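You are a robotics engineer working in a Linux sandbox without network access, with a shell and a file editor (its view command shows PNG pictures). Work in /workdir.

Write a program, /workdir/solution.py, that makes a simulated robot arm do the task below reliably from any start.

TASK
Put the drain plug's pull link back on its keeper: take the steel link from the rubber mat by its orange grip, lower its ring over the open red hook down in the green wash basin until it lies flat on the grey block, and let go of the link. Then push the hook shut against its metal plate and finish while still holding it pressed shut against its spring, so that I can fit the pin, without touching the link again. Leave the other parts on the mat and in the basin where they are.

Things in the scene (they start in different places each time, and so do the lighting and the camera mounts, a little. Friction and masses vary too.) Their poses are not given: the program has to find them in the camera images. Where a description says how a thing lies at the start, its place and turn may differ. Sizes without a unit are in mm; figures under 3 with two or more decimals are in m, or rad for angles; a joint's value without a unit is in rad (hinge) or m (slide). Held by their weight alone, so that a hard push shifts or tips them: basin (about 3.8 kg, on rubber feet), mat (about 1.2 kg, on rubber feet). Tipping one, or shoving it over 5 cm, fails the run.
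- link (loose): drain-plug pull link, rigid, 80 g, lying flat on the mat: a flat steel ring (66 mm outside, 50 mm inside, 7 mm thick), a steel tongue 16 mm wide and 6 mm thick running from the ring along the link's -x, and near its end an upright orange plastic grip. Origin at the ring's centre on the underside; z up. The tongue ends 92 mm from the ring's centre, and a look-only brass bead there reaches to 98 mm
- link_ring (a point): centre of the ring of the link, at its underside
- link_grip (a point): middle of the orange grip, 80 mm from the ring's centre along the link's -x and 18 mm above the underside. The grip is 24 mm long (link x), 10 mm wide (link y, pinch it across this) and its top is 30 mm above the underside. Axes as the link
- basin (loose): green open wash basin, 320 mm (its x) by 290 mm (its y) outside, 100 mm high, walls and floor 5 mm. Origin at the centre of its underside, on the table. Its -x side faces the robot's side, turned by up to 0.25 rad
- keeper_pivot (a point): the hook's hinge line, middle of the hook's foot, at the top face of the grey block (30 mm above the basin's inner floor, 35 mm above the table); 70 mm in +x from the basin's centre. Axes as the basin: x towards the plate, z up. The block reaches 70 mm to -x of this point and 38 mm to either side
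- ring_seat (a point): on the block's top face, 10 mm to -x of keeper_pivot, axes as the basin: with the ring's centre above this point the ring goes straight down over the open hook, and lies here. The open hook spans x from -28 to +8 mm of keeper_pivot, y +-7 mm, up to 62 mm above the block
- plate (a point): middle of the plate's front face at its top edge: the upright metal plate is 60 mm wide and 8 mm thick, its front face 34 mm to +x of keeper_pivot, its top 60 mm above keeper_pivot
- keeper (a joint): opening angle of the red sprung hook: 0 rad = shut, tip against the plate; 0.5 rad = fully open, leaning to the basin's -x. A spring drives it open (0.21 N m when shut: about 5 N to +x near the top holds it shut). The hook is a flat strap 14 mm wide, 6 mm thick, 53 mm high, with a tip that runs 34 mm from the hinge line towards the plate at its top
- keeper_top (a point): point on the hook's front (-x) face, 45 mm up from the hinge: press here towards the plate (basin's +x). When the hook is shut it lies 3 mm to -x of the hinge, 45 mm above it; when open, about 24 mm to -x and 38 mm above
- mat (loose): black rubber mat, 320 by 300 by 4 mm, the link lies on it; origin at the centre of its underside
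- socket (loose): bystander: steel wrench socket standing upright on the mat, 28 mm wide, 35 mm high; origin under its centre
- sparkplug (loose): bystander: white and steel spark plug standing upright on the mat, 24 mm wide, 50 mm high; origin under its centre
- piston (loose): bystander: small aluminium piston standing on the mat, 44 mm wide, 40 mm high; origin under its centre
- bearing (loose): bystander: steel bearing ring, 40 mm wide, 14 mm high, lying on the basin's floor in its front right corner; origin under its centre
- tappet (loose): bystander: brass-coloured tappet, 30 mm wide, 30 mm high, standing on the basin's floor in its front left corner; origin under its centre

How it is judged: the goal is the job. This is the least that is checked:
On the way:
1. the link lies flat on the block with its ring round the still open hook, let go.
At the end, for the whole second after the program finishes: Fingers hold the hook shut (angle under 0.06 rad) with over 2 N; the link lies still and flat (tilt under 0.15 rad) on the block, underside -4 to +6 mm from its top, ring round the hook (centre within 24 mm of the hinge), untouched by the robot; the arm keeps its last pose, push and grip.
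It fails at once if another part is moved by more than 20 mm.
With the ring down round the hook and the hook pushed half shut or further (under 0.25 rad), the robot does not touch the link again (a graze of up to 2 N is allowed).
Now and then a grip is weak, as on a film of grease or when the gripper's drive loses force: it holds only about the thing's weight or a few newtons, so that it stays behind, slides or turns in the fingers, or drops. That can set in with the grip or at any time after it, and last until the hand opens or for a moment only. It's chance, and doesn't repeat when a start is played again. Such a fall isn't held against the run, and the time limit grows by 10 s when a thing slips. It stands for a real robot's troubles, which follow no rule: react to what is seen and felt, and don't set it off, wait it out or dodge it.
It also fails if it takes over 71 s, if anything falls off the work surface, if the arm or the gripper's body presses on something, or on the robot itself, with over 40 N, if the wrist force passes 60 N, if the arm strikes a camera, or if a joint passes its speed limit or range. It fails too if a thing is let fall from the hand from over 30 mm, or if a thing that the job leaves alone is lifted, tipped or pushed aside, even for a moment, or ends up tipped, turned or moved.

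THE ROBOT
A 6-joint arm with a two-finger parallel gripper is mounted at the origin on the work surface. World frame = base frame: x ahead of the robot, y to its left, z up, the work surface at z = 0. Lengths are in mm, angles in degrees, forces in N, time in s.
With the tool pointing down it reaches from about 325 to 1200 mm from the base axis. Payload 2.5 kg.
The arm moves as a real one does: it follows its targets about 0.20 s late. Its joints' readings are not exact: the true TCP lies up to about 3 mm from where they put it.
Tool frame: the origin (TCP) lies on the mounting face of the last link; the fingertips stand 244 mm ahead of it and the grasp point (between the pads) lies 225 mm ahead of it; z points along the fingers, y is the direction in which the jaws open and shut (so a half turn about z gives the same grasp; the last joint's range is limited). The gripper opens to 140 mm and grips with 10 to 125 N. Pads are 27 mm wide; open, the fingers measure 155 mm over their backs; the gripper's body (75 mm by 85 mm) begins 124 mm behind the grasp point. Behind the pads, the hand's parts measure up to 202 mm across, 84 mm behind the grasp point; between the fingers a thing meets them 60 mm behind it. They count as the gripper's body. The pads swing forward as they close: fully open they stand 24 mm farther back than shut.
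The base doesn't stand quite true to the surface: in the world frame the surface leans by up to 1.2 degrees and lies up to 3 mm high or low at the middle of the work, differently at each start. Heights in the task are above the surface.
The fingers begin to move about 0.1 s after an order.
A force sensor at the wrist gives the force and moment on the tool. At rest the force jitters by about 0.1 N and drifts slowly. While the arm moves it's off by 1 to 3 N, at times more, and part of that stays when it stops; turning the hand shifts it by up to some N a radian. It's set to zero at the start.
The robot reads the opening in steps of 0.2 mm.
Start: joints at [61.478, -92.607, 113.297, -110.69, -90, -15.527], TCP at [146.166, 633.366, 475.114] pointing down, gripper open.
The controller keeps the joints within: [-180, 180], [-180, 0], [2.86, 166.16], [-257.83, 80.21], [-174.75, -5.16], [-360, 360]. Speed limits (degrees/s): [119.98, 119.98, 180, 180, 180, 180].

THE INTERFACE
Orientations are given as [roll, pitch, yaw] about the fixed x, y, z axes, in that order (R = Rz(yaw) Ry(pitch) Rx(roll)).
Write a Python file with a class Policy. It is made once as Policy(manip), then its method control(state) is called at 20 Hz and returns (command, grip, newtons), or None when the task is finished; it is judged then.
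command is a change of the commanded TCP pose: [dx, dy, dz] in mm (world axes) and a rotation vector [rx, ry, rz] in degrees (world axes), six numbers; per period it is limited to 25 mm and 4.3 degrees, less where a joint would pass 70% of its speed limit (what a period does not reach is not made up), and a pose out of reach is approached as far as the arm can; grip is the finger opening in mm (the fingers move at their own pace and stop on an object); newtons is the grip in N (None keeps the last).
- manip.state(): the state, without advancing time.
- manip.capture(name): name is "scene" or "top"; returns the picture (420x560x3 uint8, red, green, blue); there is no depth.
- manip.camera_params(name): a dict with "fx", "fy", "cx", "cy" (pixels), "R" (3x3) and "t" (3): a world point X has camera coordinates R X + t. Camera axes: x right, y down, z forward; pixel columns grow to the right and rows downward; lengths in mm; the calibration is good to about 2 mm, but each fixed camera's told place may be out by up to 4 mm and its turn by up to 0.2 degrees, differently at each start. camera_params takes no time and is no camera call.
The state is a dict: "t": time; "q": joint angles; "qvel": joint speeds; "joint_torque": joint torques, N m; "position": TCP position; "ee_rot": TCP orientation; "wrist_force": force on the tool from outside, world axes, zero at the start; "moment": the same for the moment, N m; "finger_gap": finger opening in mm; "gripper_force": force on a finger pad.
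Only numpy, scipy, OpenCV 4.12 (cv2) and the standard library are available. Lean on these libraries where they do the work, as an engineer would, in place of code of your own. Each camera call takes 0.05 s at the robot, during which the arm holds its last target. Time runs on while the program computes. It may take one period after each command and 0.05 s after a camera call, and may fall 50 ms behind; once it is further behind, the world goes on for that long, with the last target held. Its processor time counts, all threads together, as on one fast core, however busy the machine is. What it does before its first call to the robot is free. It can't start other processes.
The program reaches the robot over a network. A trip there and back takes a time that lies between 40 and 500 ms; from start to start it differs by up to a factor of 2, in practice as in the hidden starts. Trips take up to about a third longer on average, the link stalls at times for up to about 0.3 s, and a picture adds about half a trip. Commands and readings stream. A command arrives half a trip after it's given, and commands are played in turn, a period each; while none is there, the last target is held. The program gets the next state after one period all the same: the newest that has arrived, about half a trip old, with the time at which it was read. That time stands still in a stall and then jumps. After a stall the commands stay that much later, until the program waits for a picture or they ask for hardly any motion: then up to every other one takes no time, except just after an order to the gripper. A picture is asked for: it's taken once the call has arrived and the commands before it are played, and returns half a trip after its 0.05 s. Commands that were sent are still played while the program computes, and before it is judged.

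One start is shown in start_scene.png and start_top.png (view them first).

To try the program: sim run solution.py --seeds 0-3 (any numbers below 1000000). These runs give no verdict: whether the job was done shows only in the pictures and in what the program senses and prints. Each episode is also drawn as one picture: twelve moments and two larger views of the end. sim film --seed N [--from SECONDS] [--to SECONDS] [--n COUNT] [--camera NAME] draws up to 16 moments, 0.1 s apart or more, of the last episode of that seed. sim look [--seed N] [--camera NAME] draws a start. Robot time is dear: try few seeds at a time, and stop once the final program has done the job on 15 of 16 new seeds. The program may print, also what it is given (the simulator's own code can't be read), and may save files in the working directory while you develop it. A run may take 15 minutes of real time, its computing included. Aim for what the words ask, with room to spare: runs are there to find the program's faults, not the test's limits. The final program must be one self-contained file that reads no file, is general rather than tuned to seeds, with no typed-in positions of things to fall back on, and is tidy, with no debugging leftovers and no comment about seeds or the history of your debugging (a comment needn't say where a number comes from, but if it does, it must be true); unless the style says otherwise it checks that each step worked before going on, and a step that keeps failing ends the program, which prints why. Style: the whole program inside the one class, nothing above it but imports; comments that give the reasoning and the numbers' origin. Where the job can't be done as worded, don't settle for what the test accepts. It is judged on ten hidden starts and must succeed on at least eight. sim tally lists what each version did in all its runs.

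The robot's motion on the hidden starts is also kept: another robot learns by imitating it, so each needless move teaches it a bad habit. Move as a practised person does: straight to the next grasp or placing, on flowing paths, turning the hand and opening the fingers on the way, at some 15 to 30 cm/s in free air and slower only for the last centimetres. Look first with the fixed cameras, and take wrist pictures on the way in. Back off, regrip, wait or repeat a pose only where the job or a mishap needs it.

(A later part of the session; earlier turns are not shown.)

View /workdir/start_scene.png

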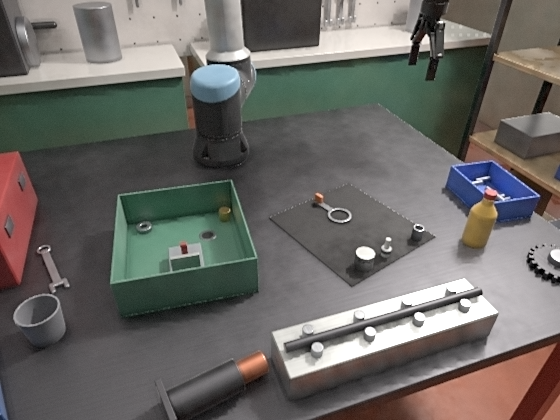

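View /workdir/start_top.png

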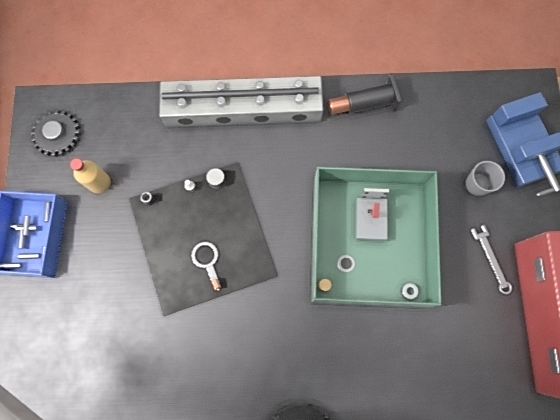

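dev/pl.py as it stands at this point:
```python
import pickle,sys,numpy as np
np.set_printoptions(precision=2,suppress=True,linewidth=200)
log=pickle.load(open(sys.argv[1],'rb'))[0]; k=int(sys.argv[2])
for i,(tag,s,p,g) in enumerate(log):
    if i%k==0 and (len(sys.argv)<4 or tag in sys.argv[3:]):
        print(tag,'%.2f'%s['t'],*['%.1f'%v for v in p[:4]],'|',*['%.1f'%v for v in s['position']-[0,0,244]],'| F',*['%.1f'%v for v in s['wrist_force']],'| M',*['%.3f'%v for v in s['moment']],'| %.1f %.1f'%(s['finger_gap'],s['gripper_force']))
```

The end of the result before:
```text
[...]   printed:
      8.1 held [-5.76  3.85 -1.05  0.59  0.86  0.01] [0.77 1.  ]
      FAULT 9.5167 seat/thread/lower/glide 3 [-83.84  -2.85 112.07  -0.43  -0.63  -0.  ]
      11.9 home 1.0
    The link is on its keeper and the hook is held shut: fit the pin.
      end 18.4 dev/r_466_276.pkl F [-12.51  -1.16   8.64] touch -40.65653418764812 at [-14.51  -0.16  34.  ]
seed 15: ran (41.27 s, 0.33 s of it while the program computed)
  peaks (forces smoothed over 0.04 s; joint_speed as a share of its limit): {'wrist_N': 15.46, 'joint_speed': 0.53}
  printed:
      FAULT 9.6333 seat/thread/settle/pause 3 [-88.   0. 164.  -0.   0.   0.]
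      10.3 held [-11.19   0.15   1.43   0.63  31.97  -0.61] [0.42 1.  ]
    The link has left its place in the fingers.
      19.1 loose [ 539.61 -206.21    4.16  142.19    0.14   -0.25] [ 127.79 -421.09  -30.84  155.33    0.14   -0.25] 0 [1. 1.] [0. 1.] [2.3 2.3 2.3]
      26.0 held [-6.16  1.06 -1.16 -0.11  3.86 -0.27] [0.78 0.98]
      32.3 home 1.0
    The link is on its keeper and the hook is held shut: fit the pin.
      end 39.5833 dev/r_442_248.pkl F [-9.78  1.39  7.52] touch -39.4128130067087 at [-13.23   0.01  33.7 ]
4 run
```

```bash
cd /workdir; python3 dev/pl.py dev/r_594_114.pkl 1 | awk '$2>4.6 && $2<7'|cut -c1-170;  python3 dev/pl.py dev/r_486_240.pkl 4 | awk '$2>11.5 && $2<17'|cut -c1-170
cat > dev/f2.py <<'E'
    k=0;done=False
    def fault(self,r):
        cmd,gap,N=r
        if not self.done and gap==0 and self.tag().startswith('seat'):
            self.k+=1
            rng=np.random.default_rng(int(self.basin[0]*10)); t0=rng.integers(15,105)
            if self.k==t0: print('  FAULT',self.state['t'],self.tag(),self.from_pivot(self.cmd))
            if t0<=self.k<t0+2: gap=9.95
            elif t0<=self.k<t0+7: gap=11.5
        elif self.k: self.done=True
        return cmd,gap,N
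E
python3 dev/mk.py dev/f2.py; sim run dev/dbg.py --seeds 16-21 | grep -v drawn
```

```text
recover/set_down/glide 4.64 409.2 301.4 55.3 152.4 | 399.6 307.5 30.8 | F -0.3 -0.1 -1.8 | M 0.055 0.081 -0.005 | 8.7 27.0
recover/set_down/glide 4.68 409.5 301.3 52.8 152.4 | 399.7 307.6 36.9 | F 0.1 0.3 -0.2 | M 0.049 0.088 0.000 | 8.7 27.0
recover/set_down/glide 4.73 409.4 301.4 50.2 152.4 | 399.7 307.7 43.3 | F -0.0 0.1 -0.4 | M 0.075 0.070 -0.003 | 8.7 27.0
recover/set_down/glide 4.77 408.9 301.6 47.5 152.4 | 399.8 307.7 46.6 | F 0.6 0.8 0.3 | M 0.059 0.084 -0.008 | 8.7 27.0
recover/set_down/glide 4.82 408.1 302.0 44.6 152.4 | 400.0 307.5 50.0 | F -0.1 -0.2 -0.2 | M 0.090 0.088 0.006 | 8.7 27.0
recover/set_down/glide 4.89 407.4 302.4 41.7 152.4 | 400.5 307.1 52.7 | F -0.4 -0.1 -0.4 | M 0.070 0.094 -0.001 | 8.7 27.0
recover/set_down/glide 4.93 406.8 302.7 38.8 152.4 | 401.0 306.9 53.1 | F -0.3 -0.1 -0.5 | M 0.065 0.086 -0.003 | 8.7 27.0
recover/set_down/glide 4.98 406.2 303.0 35.9 152.4 | 401.7 306.5 53.0 | F -0.1 -0.2 -0.7 | M 0.056 0.087 0.004 | 8.7 27.0
recover/set_down/glide 5.03 405.7 303.3 32.9 152.4 | 402.3 306.1 52.3 | F -0.0 -0.1 -0.5 | M 0.044 0.079 0.002 | 8.7 27.0
recover/set_down/glide 5.09 405.3 303.5 30.0 152.4 | 403.1 305.7 50.6 | F -0.3 -0.3 -0.6 | M 0.046 0.061 0.002 | 8.7 27.0
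recover/set_down/glide 5.14 404.9 303.7 27.0 152.4 | 403.6 305.4 48.7 | F -0.5 -0.0 -0.8 | M 0.039 0.053 -0.004 | 8.7 27.0
recover/set_down/glide 5.18 404.6 303.8 24.4 152.4 | 403.8 305.3 47.0 | F -0.5 0.1 -0.8 | M 0.033 0.058 0.000 | 8.7 27.0
recover/set_down/glide 5.24 404.4 304.0 22.3 152.4 | 403.8 305.3 44.2 | F -0.1 0.2 -0.7 | M 0.033 0.057 -0.004 | 8.7 27.0
recover/set_down/glide 5.29 404.3 304.0 20.6 152.4 | 403.6 305.4 41.7 | F 0.1 -0.1 -0.6 | M 0.037 0.075 -0.005 | 8.7 27.0
recover/set_down/glide 5.33 404.2 304.1 19.3 152.4 | 403.3 305.5 39.5 | F -0.2 -0.2 -1.2 | M 0.052 0.066 0.005 | 8.7 27.0
recover/set_down/glide 5.38 404.1 304.1 18.4 152.4 | 402.9 305.7 36.7 | F -0.1 0.2 -1.1 | M 0.060 0.076 0.004 | 8.7 27.0
recover/set_down/glide 5.43 404.1 304.1 18.0 152.4 | 402.4 305.9 33.9 | F -0.5 -0.2 -0.9 | M 0.051 0.083 -0.004 | 8.7 27.0
recover/set_down/glide 5.47 404.1 304.1 18.0 152.4 | 402.1 306.1 31.5 | F -0.9 -0.5 -0.5 | M 0.050 0.095 0.003 | 8.7 27.0
recover/set_down/settle/pause 5.53 404.1 304.1 18.0 152.4 | 401.6 306.3 28.6 | F -0.1 0.1 -0.9 | M 0.060 0.088 -0.001 | 8.7 27.0
recover/set_down/settle/pause 5.58 404.1 304.1 18.0 152.4 | 401.2 306.6 25.3 | F -0.0 -0.4 -1.4 | M 0.059 0.090 0.005 | 8.7 27.0
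recover/set_down/settle/pause 5.63 404.1 304.1 18.0 152.4 | 400.9 306.7 22.6 | F -0.1 0.3 -1.6 | M 0.058 0.100 -0.006 | 8.7 27.0
recover/set_down/settle/pause 5.68 404.1 304.1 18.0 152.4 | 400.6 306.8 20.2 | F -0.2 -0.4 -1.7 | M 0.049 0.097 0.006 | 8.7 27.0
recover/set_down/settle/pause 5.71 404.1 304.1 18.0 152.4 | 400.4 306.9 19.1 | F -1.6 0.4 0.6 | M 0.167 0.401 -0.015 | 8.7 27.2
recover/set_down/settle/pause 5.72 404.1 304.1 18.0 152.4 | 400.4 306.9 18.4 | F -2.0 0.6 1.4 | M 0.165 0.416 -0.022 | 8.7 27.3
recover/set_down/settle/pause 5.78 404.1 304.1 18.0 152.4 | 400.2 307.0 16.5 | F -1.7 1.0 1.7 | M 0.187 0.388 -0.014 | 8.7 27.3
recover/set_down/let_go/pause 5.89 404.1 304.1 18.0 152.4 | 399.9 307.2 13.6 | F -1.4 0.5 1.6 | M 0.196 0.374 -0.000 | 8.7 27.3
recover/set_down/let_go/pause 5.94 404.1 304.1 18.0 152.4 | 399.9 307.2 12.9 | F -1.5 0.6 1.6 | M 0.179 0.376 -0.002 | 8.7 27.3
recover/set_down/let_go/pause 5.97 404.1 304.1 18.0 152.4 | 399.9 307.2 12.6 | F -1.5 0.7 1.8 | M 0.153 0.400 -0.010 | 8.7 27.3
recover/set_down/let_go/pause 6.03 404.1 304.1 18.0 152.4 | 399.8 307.2 12.2 | F -1.7 0.7 1.8 | M 0.148 0.417 -0.011 | 8.7 27.3
recover/set_down/let_go/pause 6.08 404.1 304.1 18.0 152.4 | 399.8 307.2 12.0 | F -5.9 -0.5 11.2 | M -0.321 1.852 -0.048 | 8.7 28.3
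recover/set_down/let_go/pause 6.13 404.1 304.1 18.0 152.4 | 399.8 307.3 12.0 | F -8.1 -1.5 15.4 | M -0.655 2.631 -0.062 | 8.7 28.7
recover/set_down/let_go/pause 6.18 404.1 304.1 18.0 152.4 | 399.8 307.3 12.0 | F -9.3 -1.8 17.5 | M -0.843 3.015 -0.083 | 8.7 28.9
recover/set_down/let_go/pause 6.23 404.1 304.1 18.0 152.4 | 399.8 307.3 11.9 | F -1.3 -0.7 3.4 | M -0.248 0.484 -0.051 | 9.5 12.7
recover/glide 6.28 404.1 304.1 19.4 152.4 | 399.8 307.3 11.8 | F 0.0 -0.0 0.1 | M 0.019 0.053 0.009 | 20.6 0.0
recover/glide 6.33 404.1 304.1 22.3 152.4 | 399.8 307.2 11.7 | F 0.2 -0.2 0.0 | M 0.023 0.051 0.012 | 33.1 0.0
recover/glide 6.38 404.1 304.1 26.6 152.4 | 399.8 307.2 11.6 | F 0.2 -0.1 0.1 | M 0.027 0.047 0.010 | 39.7 0.0
recover/glide 6.43 404.1 304.1 32.3 152.4 | 399.8 307.2 11.6 | F 0.2 -0.2 0.1 | M 0.029 0.057 0.009 | 40.0 0.0
recover/glide 6.44 404.1 304.1 39.4 152.4 | 399.8 307.2 11.6 | F 0.2 -0.2 0.1 | M 0.025 0.055 0.013 | 40.0 0.0
recover/glide 6.49 404.1 304.1 48.0 152.4 | 399.8 307.2 11.6 | F 0.3 -0.1 0.2 | M 0.033 0.051 0.009 | 40.0 0.0
recover/glide 6.58 404.1 304.1 58.0 152.4 | 399.8 307.2 11.6 | F 0.2 -0.1 0.1 | M 0.032 0.045 0.009 | 40.0 0.0
recover/glide 6.62 404.1 304.1 68.0 152.4 | 399.8 307.2 11.7 | F 0.3 -0.1 -0.1 | M 0.036 0.046 0.009 | 40.0 0.0
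recover/glide 6.67 404.1 304.1 78.0 152.4 | 399.8 307.2 12.1 | F 0.2 -0.4 -0.1 | M 0.027 0.045 0.009 | 40.0 0.0
recover/glide 6.74 404.1 304.1 88.0 152.4 | 399.7 307.2 14.0 | F 0.3 0.1 -0.0 | M 0.025 0.058 0.010 | 40.0 0.0
recover/glide 6.76 404.1 304.1 98.0 152.4 | 399.7 307.2 14.7 | F 0.3 0.0 0.2 | M 0.015 0.063 0.002 | 40.0 0.0
recover/glide 6.81 404.1 304.1 108.0 152.4 | 399.7 307.3 17.6 | F 0.2 -0.0 -0.1 | M 0.019 0.059 0.007 | 40.0 0.0
recover/glide 6.86 404.1 304.1 118.0 152.4 | 399.6 307.3 21.7 | F 0.3 -0.0 -0.3 | M 0.021 0.036 -0.004 | 40.0 0.0
recover/glide 6.91 404.1 304.1 126.9 152.4 | 399.6 307.4 27.0 | F -0.1 0.8 -0.1 | M 0.018 0.043 -0.000 | 40.0 0.0
recover/glide 6.97 404.1 304.1 134.3 152.4 | 399.6 307.6 36.0 | F 0.6 0.6 -0.7 | M 0.020 0.051 0.005 | 40.0 0.0
recover/set_down/glide 11.51 547.8 108.3 204.0 23.5 | 534.3 31.3 204.6 | F -0.1 0.6 -1.2 | M -0.001 -0.035 0.008 | 8.7 22.8
recover/set_down/glide 11.62 554.9 139.4 199.6 9.9 | 538.5 49.6 204.7 | F 0.5 -0.3 -1.7 | M 0.002 -0.032 0.009 | 8.7 22.8
recover/set_down/glide 11.92 562.0 170.4 185.2 -1.6 | 549.0 95.4 204.0 | F 1.3 0.4 -1.0 | M -0.002 -0.053 -0.006 | 8.7 22.8
recover/set_down/glide 12.10 567.4 194.0 147.4 -5.6 | 555.5 124.1 201.1 | F 0.7 0.3 -0.8 | M 0.000 -0.053 -0.014 | 8.7 22.8
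recover/set_down/glide 12.29 568.7 199.9 113.5 -5.6 | 562.4 153.7 191.7 | F 0.1 0.5 0.6 | M 0.013 -0.047 -0.017 | 8.7 22.8
recover/set_down/glide 12.48 569.7 199.8 106.9 -5.6 | 568.4 179.9 166.1 | F 1.8 1.8 -0.1 | M 0.090 -0.075 -0.030 | 8.7 22.8
recover/set_down/glide 12.72 575.6 199.2 102.0 -5.6 | 571.3 195.6 125.7 | F 0.9 1.5 -2.0 | M 0.052 -0.072 -0.023 | 8.7 22.8
recover/set_down/glide 12.91 584.3 198.4 93.8 -5.6 | 572.1 198.3 110.7 | F 1.0 0.6 -0.9 | M 0.009 -0.017 -0.019 | 8.7 22.8
recover/set_down/glide 13.11 592.1 197.6 84.8 -5.6 | 576.3 198.4 104.1 | F 0.7 0.1 -0.3 | M -0.006 -0.018 -0.019 | 8.7 22.8
recover/set_down/glide 13.32 599.0 196.9 75.0 -5.6 | 584.0 197.8 96.3 | F 0.7 0.6 -0.6 | M -0.011 -0.044 -0.022 | 8.7 22.8
recover/set_down/glide 13.47 604.9 196.4 64.6 -5.6 | 590.3 197.2 89.5 | F 0.4 0.5 -1.1 | M -0.022 -0.051 -0.022 | 8.7 22.8
recover/set_down/glide 13.51 609.7 195.9 53.7 -5.6 | 591.5 197.1 88.0 | F 0.5 0.2 -0.7 | M -0.008 -0.055 -0.017 | 8.7 22.8
recover/set_down/glide 13.91 613.4 195.5 42.3 -5.6 | 604.2 195.9 72.0 | F 6.3 -0.1 7.0 | M -0.237 -1.806 -0.014 | 8.7 23.9
recover/set_down/glide 14.10 615.8 195.3 30.5 -5.6 | 608.2 195.5 64.1 | F 4.5 0.0 4.7 | M -0.125 -1.195 -0.025 | 8.7 23.9
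recover/set_down/glide 14.31 617.1 195.2 20.9 -5.6 | 612.5 195.1 52.9 | F 3.7 0.0 2.8 | M -0.087 -0.893 -0.022 | 8.7 23.9
recover/set_down/glide 14.51 617.4 195.1 18.0 -5.6 | 615.9 194.8 41.5 | F 3.5 0.5 2.2 | M -0.074 -0.708 -0.032 | 8.7 23.9
recover/set_down/settle/pause 14.71 617.4 195.1 18.0 -5.6 | 618.1 194.6 29.9 | F 3.1 0.4 1.9 | M -0.048 -0.576 -0.015 | 8.7 23.9
recover/set_down/settle/pause 14.90 617.4 195.1 18.0 -5.6 | 619.2 194.5 21.7 | F 2.6 0.4 1.5 | M -0.049 -0.519 -0.027 | 8.7 23.9
recover/set_down/let_go/pause 15.10 617.4 195.1 18.0 -5.6 | 619.6 194.4 18.4 | F 2.5 0.4 1.8 | M -0.062 -0.497 -0.017 | 8.7 23.9
recover/set_down/let_go/pause 15.28 617.4 195.1 18.0 -5.6 | 619.7 194.4 17.9 | F 2.8 0.4 2.0 | M -0.096 -0.484 -0.030 | 8.7 24.0
recover/glide 15.50 617.4 195.1 32.3 -5.6 | 619.5 194.5 17.5 | F 0.9 0.9 0.2 | M -0.010 -0.009 -0.021 | 40.0 0.0
recover/glide 15.72 617.4 195.1 68.0 -5.6 | 619.4 194.5 18.6 | F 1.1 0.9 -0.6 | M -0.013 -0.021 -0.026 | 40.0 0.0
recover/glide 15.91 617.4 195.1 108.0 -5.6 | 619.6 194.4 30.9 | F 0.9 1.1 -0.9 | M -0.008 -0.028 -0.028 | 40.0 0.0
recover/glide 16.10 617.4 195.1 140.3 -5.6 | 620.1 194.4 60.0 | F 1.4 0.6 0.2 | M -0.009 -0.026 -0.032 | 40.0 0.0
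recover/glide 16.30 617.4 195.1 150.0 -5.6 | 620.7 194.3 98.0 | F 0.8 0.9 -0.6 | M -0.010 -0.030 -0.013 | 40.0 0.0
recover/settle/pause 16.51 617.4 195.1 150.0 -5.6 | 620.8 194.2 131.7 | F 0.4 1.4 0.8 | M -0.015 -0.038 -0.022 | 40.0 0.0
recover/settle/pause 16.71 617.4 195.1 150.0 -5.6 | 620.6 194.1 145.9 | F 1.5 0.6 0.4 | M -0.015 -0.019 -0.023 | 40.0 0.0
seed 16: stopped at 18.51 s: the arm or the gripper's body pressed on something with over 40 N (gripper body on oilcan_c1) (18.51 s, 0.42 s of it while the program computed)
  peaks (forces smoothed over 0.04 s; joint_speed as a share of its limit): {'wrist_N': 55.08, 'joint_speed': 0.36}
  printed:
      7.5 held [9.31 0.43 1.38 0.63 8.78 0.31] [-0.08  1.  ]
    The link has swung by 9 degrees; levelling it.
      9.5 held [-12.16   0.15  -4.76   0.02   5.39  -0.13] [0.43 1.  ]
    The link has swung by 5 degrees; levelling it.
      FAULT 11.1 seat/thread/settle/pause [-85.04  -0.49 166.26  -0.65 -14.17  -0.02]
      11.6 held [ 0.9  -0.19 -2.5   0.94 17.65 -0.16] [0.24 0.  ]
    The link has left its place in the fingers.
      13.3 loose [686.03 535.3    4.21  85.79   7.88  -0.87] [ -9.04 730.98 -30.79  90.05   7.88  -0.87] 2 [0.48 0.03] [0. 1.] [0.52 0.68 0.8 ]
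seed 17: ran (11.39 s, 0.28 s of it while the program computed)
  peaks (forces smoothed over 0.04 s; joint_speed as a share of its limit): {'wrist_N': 13.29, 'joint_speed': 0.31}
  printed:
      FAULT 7.3167 seat/carry/glide [   1.88 -218.37  170.     89.9     0.      0.  ]
    The link slipped or caught on its way.
      8.9 loose [545.33 -13.66   3.64 -70.87  -0.53   0.18] [  -4.67 -236.15  -31.36  -67.13   -0.53    0.18] 0 [0.92 1.  ] [0. 1.] [2.22 2.22 2.29]
    Stopped: the link lies where the fingers cannot get at its grip
      end 8.9167 dev/r_495_226.pkl F [-0.72 -0.13  0.24] touch None at [-53.66 -83.3  169.89]
seed 18: ran (39.93 s, 1.62 s of it while the program computed)
  peaks (forces smoothed over 0.04 s; joint_speed as a share of its limit): {'wrist_N': 17.45, 'joint_speed': 0.55}
  printed:
      FAULT 5.8917 seat/carry/glide [-154.35  188.72  170.    126.46    0.      0.  ]
    The link slipped or caught on its way.
      7.6 loose [591.53  54.72   6.37   0.33  13.13  -0.75] [-54.02 214.1  -28.63  12.44  13.13  -0.75] 1 [1.   0.99] [0. 0.] [1.76 1.99 1.99]
    The fingers have no firm hold of the grip.
      14.1 loose [615.12  43.06  31.37   1.34   9.19   2.62] [-28.51 207.66  -3.63  13.46   9.19   2.62] 2 [0.12 0.99] [0. 0.] [-0.03  1.01  1.1 ]
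      17.4 loose [591.62  54.73   6.42   0.38  12.99  -1.19] [-53.93 214.14 -28.58  12.49  12.99  -1.19] 1 [1. 1.] [0. 0.] [1.78 2.   2.  ]
    The fingers have no firm hold of the grip.
      24.2 loose [595.61  54.13  11.    -3.57   8.29  -1.89] [-49.9  214.39 -24.     8.55   8.29  -1.89] 2 [0.18 0.99] [0. 0.] [0.85 1.1  1.17]
      27.4 loose [591.65  54.68   6.41   0.35  12.86  -1.31] [-53.9  214.1  -28.59  12.46  12.86  -1.31] 1 [1. 1.] [0. 0.] [1.76 2.   2.  ]
    The fingers have no firm hold of the grip.
      34.1 loose [593.2   56.04   5.89  -1.75   9.13   1.15] [-52.66 215.75 -29.11  10.36   9.13   1.15] 2 [0.15 0.98] [0. 0.] [0.88 0.96 1.12]
      37.4 loose [591.26  55.2    6.75   0.88  13.12  -0.77] [-54.38 214.52 -28.25  13.    13.12  -0.77] 1 [1. 1.] [0. 0.] [1.75 2.   2.  ]
    Stopped: the link was not seated in 4 attempts
      end 37.425 dev/r_530_151.pkl F [ 0.2  -0.79  0.06] touch None at [-230.04 -142.49  164.98]
seed 19: ran (37.13 s, 1.62 s of it while the program computed)
  peaks (forces smoothed over 0.04 s; joint_speed as a share of its limit): {'wrist_N': 13.28, 'joint_speed': 0.53}
  printed:
      FAULT 6.9833 seat/carry/glide [-74.55  73.79 169.71 153.91   0.     0.  ]
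    The link has left its place in the fingers.
      8.4 loose [449.42 -36.12  12.55 -35.72  13.77  -3.72] [-75.42  80.53 -22.45 -23.24  13.77  -3.72] 2 [0.54 0.96] [0. 0.] [1.12 1.36 1.5 ]
    The fingers have no firm hold of the grip.
      14.0 loose [441.93 -32.39   4.87 -28.47  14.4   -0.09] [-83.53  82.55 -30.13 -15.99  14.4   -0.09] 1 [0.03 0.94] [0. 0.] [0.6  0.97 1.  ]
      16.9 loose [450.19 -34.51  11.5  -28.08  13.34   0.5 ] [-75.01  82.26 -23.5  -15.6   13.34   0.5 ] 1 [1.   0.96] [0. 0.] [1.69 1.96 1.98]
    The fingers have no firm hold of the grip.
      23.1 loose [478.34 -43.05  33.53 -27.81   9.53  -0.87] [-45.69  80.01  -1.47 -15.34   9.53  -0.87] 1 [0.03 0.93] [0. 0.] [0.73 0.97 0.99]
      25.9 loose [450.17 -34.46  11.4  -28.02  13.59   0.59] [-75.05  82.32 -23.6  -15.54  13.59   0.59] 1 [1.   0.96] [0. 0.] [1.69 1.96 1.98]
    The fingers have no firm hold of the grip.
      32.0 loose [476.99 -43.26  34.56 -29.35   8.35  -4.38] [-46.96  79.51  -0.44 -16.88   8.35  -4.38] 2 [0.02 0.95] [0.   0.11] [0.7  0.96 1.01]
      34.8 loose [450.22 -34.55  11.48 -27.91  13.06   0.19] [-74.98  82.24 -23.52 -15.43  13.06   0.19] 1 [1.   0.96] [0. 0.] [1.69 1.96 1.97]
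    Stopped: the link was not seated in 4 attempts
      end 34.825 dev/r_437_115.pkl F [-0.49 -0.21 -0.15] touch None at [-151.24 -197.68  164.99]
seed 20: ran (42.91 s, 0.88 s of it while the program computed)
  peaks (forces smoothed over 0.04 s; joint_speed as a share of its limit): {'wrist_N': 16.37, 'joint_speed': 0.47}
  printed:
      FAULT 6.775 seat/thread/settle/pause [-88.   0. 164. 180.   0.   0.]
      7.2 held [ 1.28 -2.89 -2.21 -3.08  9.71  0.09] [ 0.1 -0. ]
    The link has left its place in the fingers.
      8.4 loose [ 388.73 -133.25   81.23   -0.37  -51.08   21.64] [-114.94  108.92   46.23   -1.11  -51.08   21.64] 2 [-0.03  0.4 ] [1.   0.89] [0.13 0.84 0.94]
      11.4 loose [ 419.2  -245.09    6.46    3.02    3.62   -8.  ] [-85.92  -3.31 -28.54   2.27   3.62  -8.  ] 2 [0.99 0.28] [0.56 1.  ] [1.55 1.43 1.73]
      16.8 held [  0.84  -0.59  -4.25   0.19 -20.84  -0.18] [0.87 0.84]
    The link has swung by -21 degrees; levelling it.
      18.1 held [ 2.52 -0.67 -0.39  0.3  -1.18 -0.22] [-0.05  1.  ]
    The link has left its place in the fingers.
      24.8 loose [381.66 236.39   3.98 -78.83   0.42   0.01] [-117.23  478.62  -31.02  -79.57    0.42    0.01] 0 [0.45 0.97] [1. 1.] [2.02 2.03 2.07]
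      30.9 held [-4.34 -1.17 -0.37  0.74 -0.31  0.02] [0.52 1.  ]
      36.3 home 1.0
    The link is on its keeper and the hook is held shut: fit the pin.
      end 41.375 dev/r_435_241.pkl F [-13.68  -0.7    8.92] touch -38.689980912644515 at [-13.46  -0.08  33.89]
seed 21: ran (20.76 s, 0.07 s of it while the program computed)
  peaks (forces smoothed over 0.04 s; joint_speed as a share of its limit): {'wrist_N': 17.56, 'joint_speed': 0.37}
  printed:
      8.9 held [ 1.13  3.53  1.6  -0.35  0.99  0.06] [0.89 0.84]
      FAULT 11.2833 seat/thread/lower/glide [ -92.11   -3.54   34.06 -179.65    0.99    0.07]
      12.9 home 1.0
    The link is on its keeper and the hook is held shut: fit the pin.
      end 19.2083 dev/r_470_246.pkl F [-10.45   1.8    7.69] touch -41.29222392027249 at [-15.51   0.03  33.73]
6 run
```

```bash
cd /workdir; python3 dev/pl.py dev/r_594_114.pkl 1 | awk '$2>3.6 && $2<4.6'|cut -c1-170; sim film --seed 16 --from 4 --to 14 --n 16; sim film --seed 17 --from 7.4 --to 9 --n 8; sim film --seed 18 --from 6 --to 7.5 --n 12; sim tally
```

```text
pick/pause 3.63 404.1 304.1 16.0 152.4 | 399.8 307.4 16.8 | F 0.1 -0.5 -0.1 | M 0.021 0.034 0.000 | 40.0 0.0
pick/pause 3.68 404.1 304.1 16.0 152.4 | 399.8 307.3 14.7 | F 0.7 -0.1 -0.0 | M 0.024 0.050 0.003 | 40.0 0.0
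pick/pause 3.73 404.1 304.1 16.0 152.4 | 399.8 307.3 13.0 | F -0.1 -0.3 -0.5 | M 0.030 0.023 0.008 | 40.0 0.0
pick/pause 3.79 404.1 304.1 16.0 152.4 | 399.8 307.2 11.7 | F -0.4 -0.3 -0.4 | M 0.032 0.021 -0.001 | 40.0 0.0
pick/pause 3.84 404.1 304.1 16.0 152.4 | 399.8 307.2 10.9 | F -0.3 0.1 -0.5 | M 0.037 0.030 -0.002 | 37.7 0.0
pick/pause 3.88 404.1 304.1 16.0 152.4 | 399.8 307.2 10.6 | F 0.0 -0.0 -0.5 | M 0.030 0.036 0.004 | 30.0 0.0
pick/pause 3.92 404.1 304.1 16.0 152.4 | 399.8 307.2 10.2 | F -0.2 0.1 -0.4 | M 0.035 0.024 -0.002 | 17.8 0.0
seat/carry/glide 3.98 404.1 304.1 18.0 152.4 | 399.9 307.2 10.0 | F -1.4 -0.4 6.9 | M -0.147 0.697 -0.014 | 8.9 22.4
seat/carry/glide 4.03 404.1 304.1 22.0 152.4 | 399.9 307.2 10.0 | F -6.6 -2.0 13.4 | M -0.772 2.110 -0.065 | 8.9 23.3
seat/carry/glide 4.08 404.1 304.1 28.0 152.4 | 399.9 307.2 10.0 | F -7.9 -2.4 15.7 | M -0.951 2.533 -0.074 | 8.9 23.5
seat/carry/glide 4.12 404.1 304.1 36.0 152.4 | 399.9 307.3 10.0 | F -8.5 -2.6 16.9 | M -1.050 2.755 -0.077 | 8.9 23.6
seat/carry/glide 4.17 404.1 304.1 46.0 152.4 | 399.9 307.3 10.0 | F -9.1 -2.9 17.9 | M -1.123 2.930 -0.081 | 8.9 23.7
seat/carry/glide 4.23 404.1 304.1 58.0 152.4 | 399.9 307.2 9.9 | F -0.6 -0.2 2.2 | M -0.076 0.130 -0.036 | 8.9 22.3
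seat/carry/glide 4.28 404.1 304.1 64.0 152.4 | 399.9 307.2 9.8 | F 0.0 -0.2 0.6 | M -0.017 -0.121 -0.027 | 9.5 11.4
recover/set_down/glide 4.33 404.4 304.0 63.7 152.4 | 399.9 307.2 9.8 | F 0.3 0.0 -0.8 | M 0.007 -0.109 -0.003 | 9.5 8.2
recover/set_down/glide 4.34 405.0 303.7 63.2 152.4 | 399.9 307.2 9.8 | F 0.3 0.2 -1.1 | M 0.025 -0.097 -0.006 | 9.5 8.1
recover/set_down/glide 4.38 405.8 303.2 62.3 152.4 | 399.8 307.2 10.0 | F 0.2 0.0 -1.4 | M 0.042 -0.046 0.004 | 9.5 7.7
recover/set_down/glide 4.47 406.9 302.7 61.2 152.4 | 399.7 307.2 13.0 | F 0.1 0.0 -1.5 | M 0.020 -0.063 0.005 | 9.5 7.5
recover/set_down/glide 4.51 407.8 302.2 59.6 152.4 | 399.7 307.2 15.2 | F 0.1 -0.3 -1.6 | M 0.012 -0.074 -0.003 | 9.5 7.4
recover/set_down/glide 4.56 408.6 301.8 57.7 152.4 | 399.7 307.3 19.7 | F 0.0 -0.4 -1.5 | M 0.002 -0.054 -0.006 | 9.5 7.2
picture: /workdir/pics/part_2_16.png
picture: /workdir/pics/part_3_17.png
picture: /workdir/pics/part_4_18.png
version 1, dev/grab.py: 2 runs, on seeds 0-1; peak wrist force 0 N, highest fall 0 mm, largest shift of a thing to be left alone 0 mm
version 2, dev/grab.py: 8 runs, on seeds 2-9; peak wrist force 0 N, highest fall 0 mm, largest shift of a thing to be left alone 0 mm
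version 3, dev/proto.py: 3 runs, on seeds 0-2; peak wrist force 51 N, highest fall 1 mm, largest shift of a thing to be left alone 0 mm
version 4, dev/dbg.py: 6 runs, on seeds 3-8; peak wrist force 26 N, highest fall 0 mm, largest shift of a thing to be left alone 0 mm
version 5, dev/dbg.py: 4 runs, on seeds 10-13; peak wrist force 61 N, highest fall 34 mm, largest shift of a thing to be left alone 1 mm
version 6, dev/dbg.py: 4 runs, on seeds 12-15; peak wrist force 20 N, highest fall 0 mm, largest shift of a thing to be left alone 0 mm
version 7, dev/dbg.py: 6 runs, on seeds 16-21; peak wrist force 55 N, highest fall 120 mm, largest shift of a thing to be left alone 0 mm
The program as it stands hasn't run.
```

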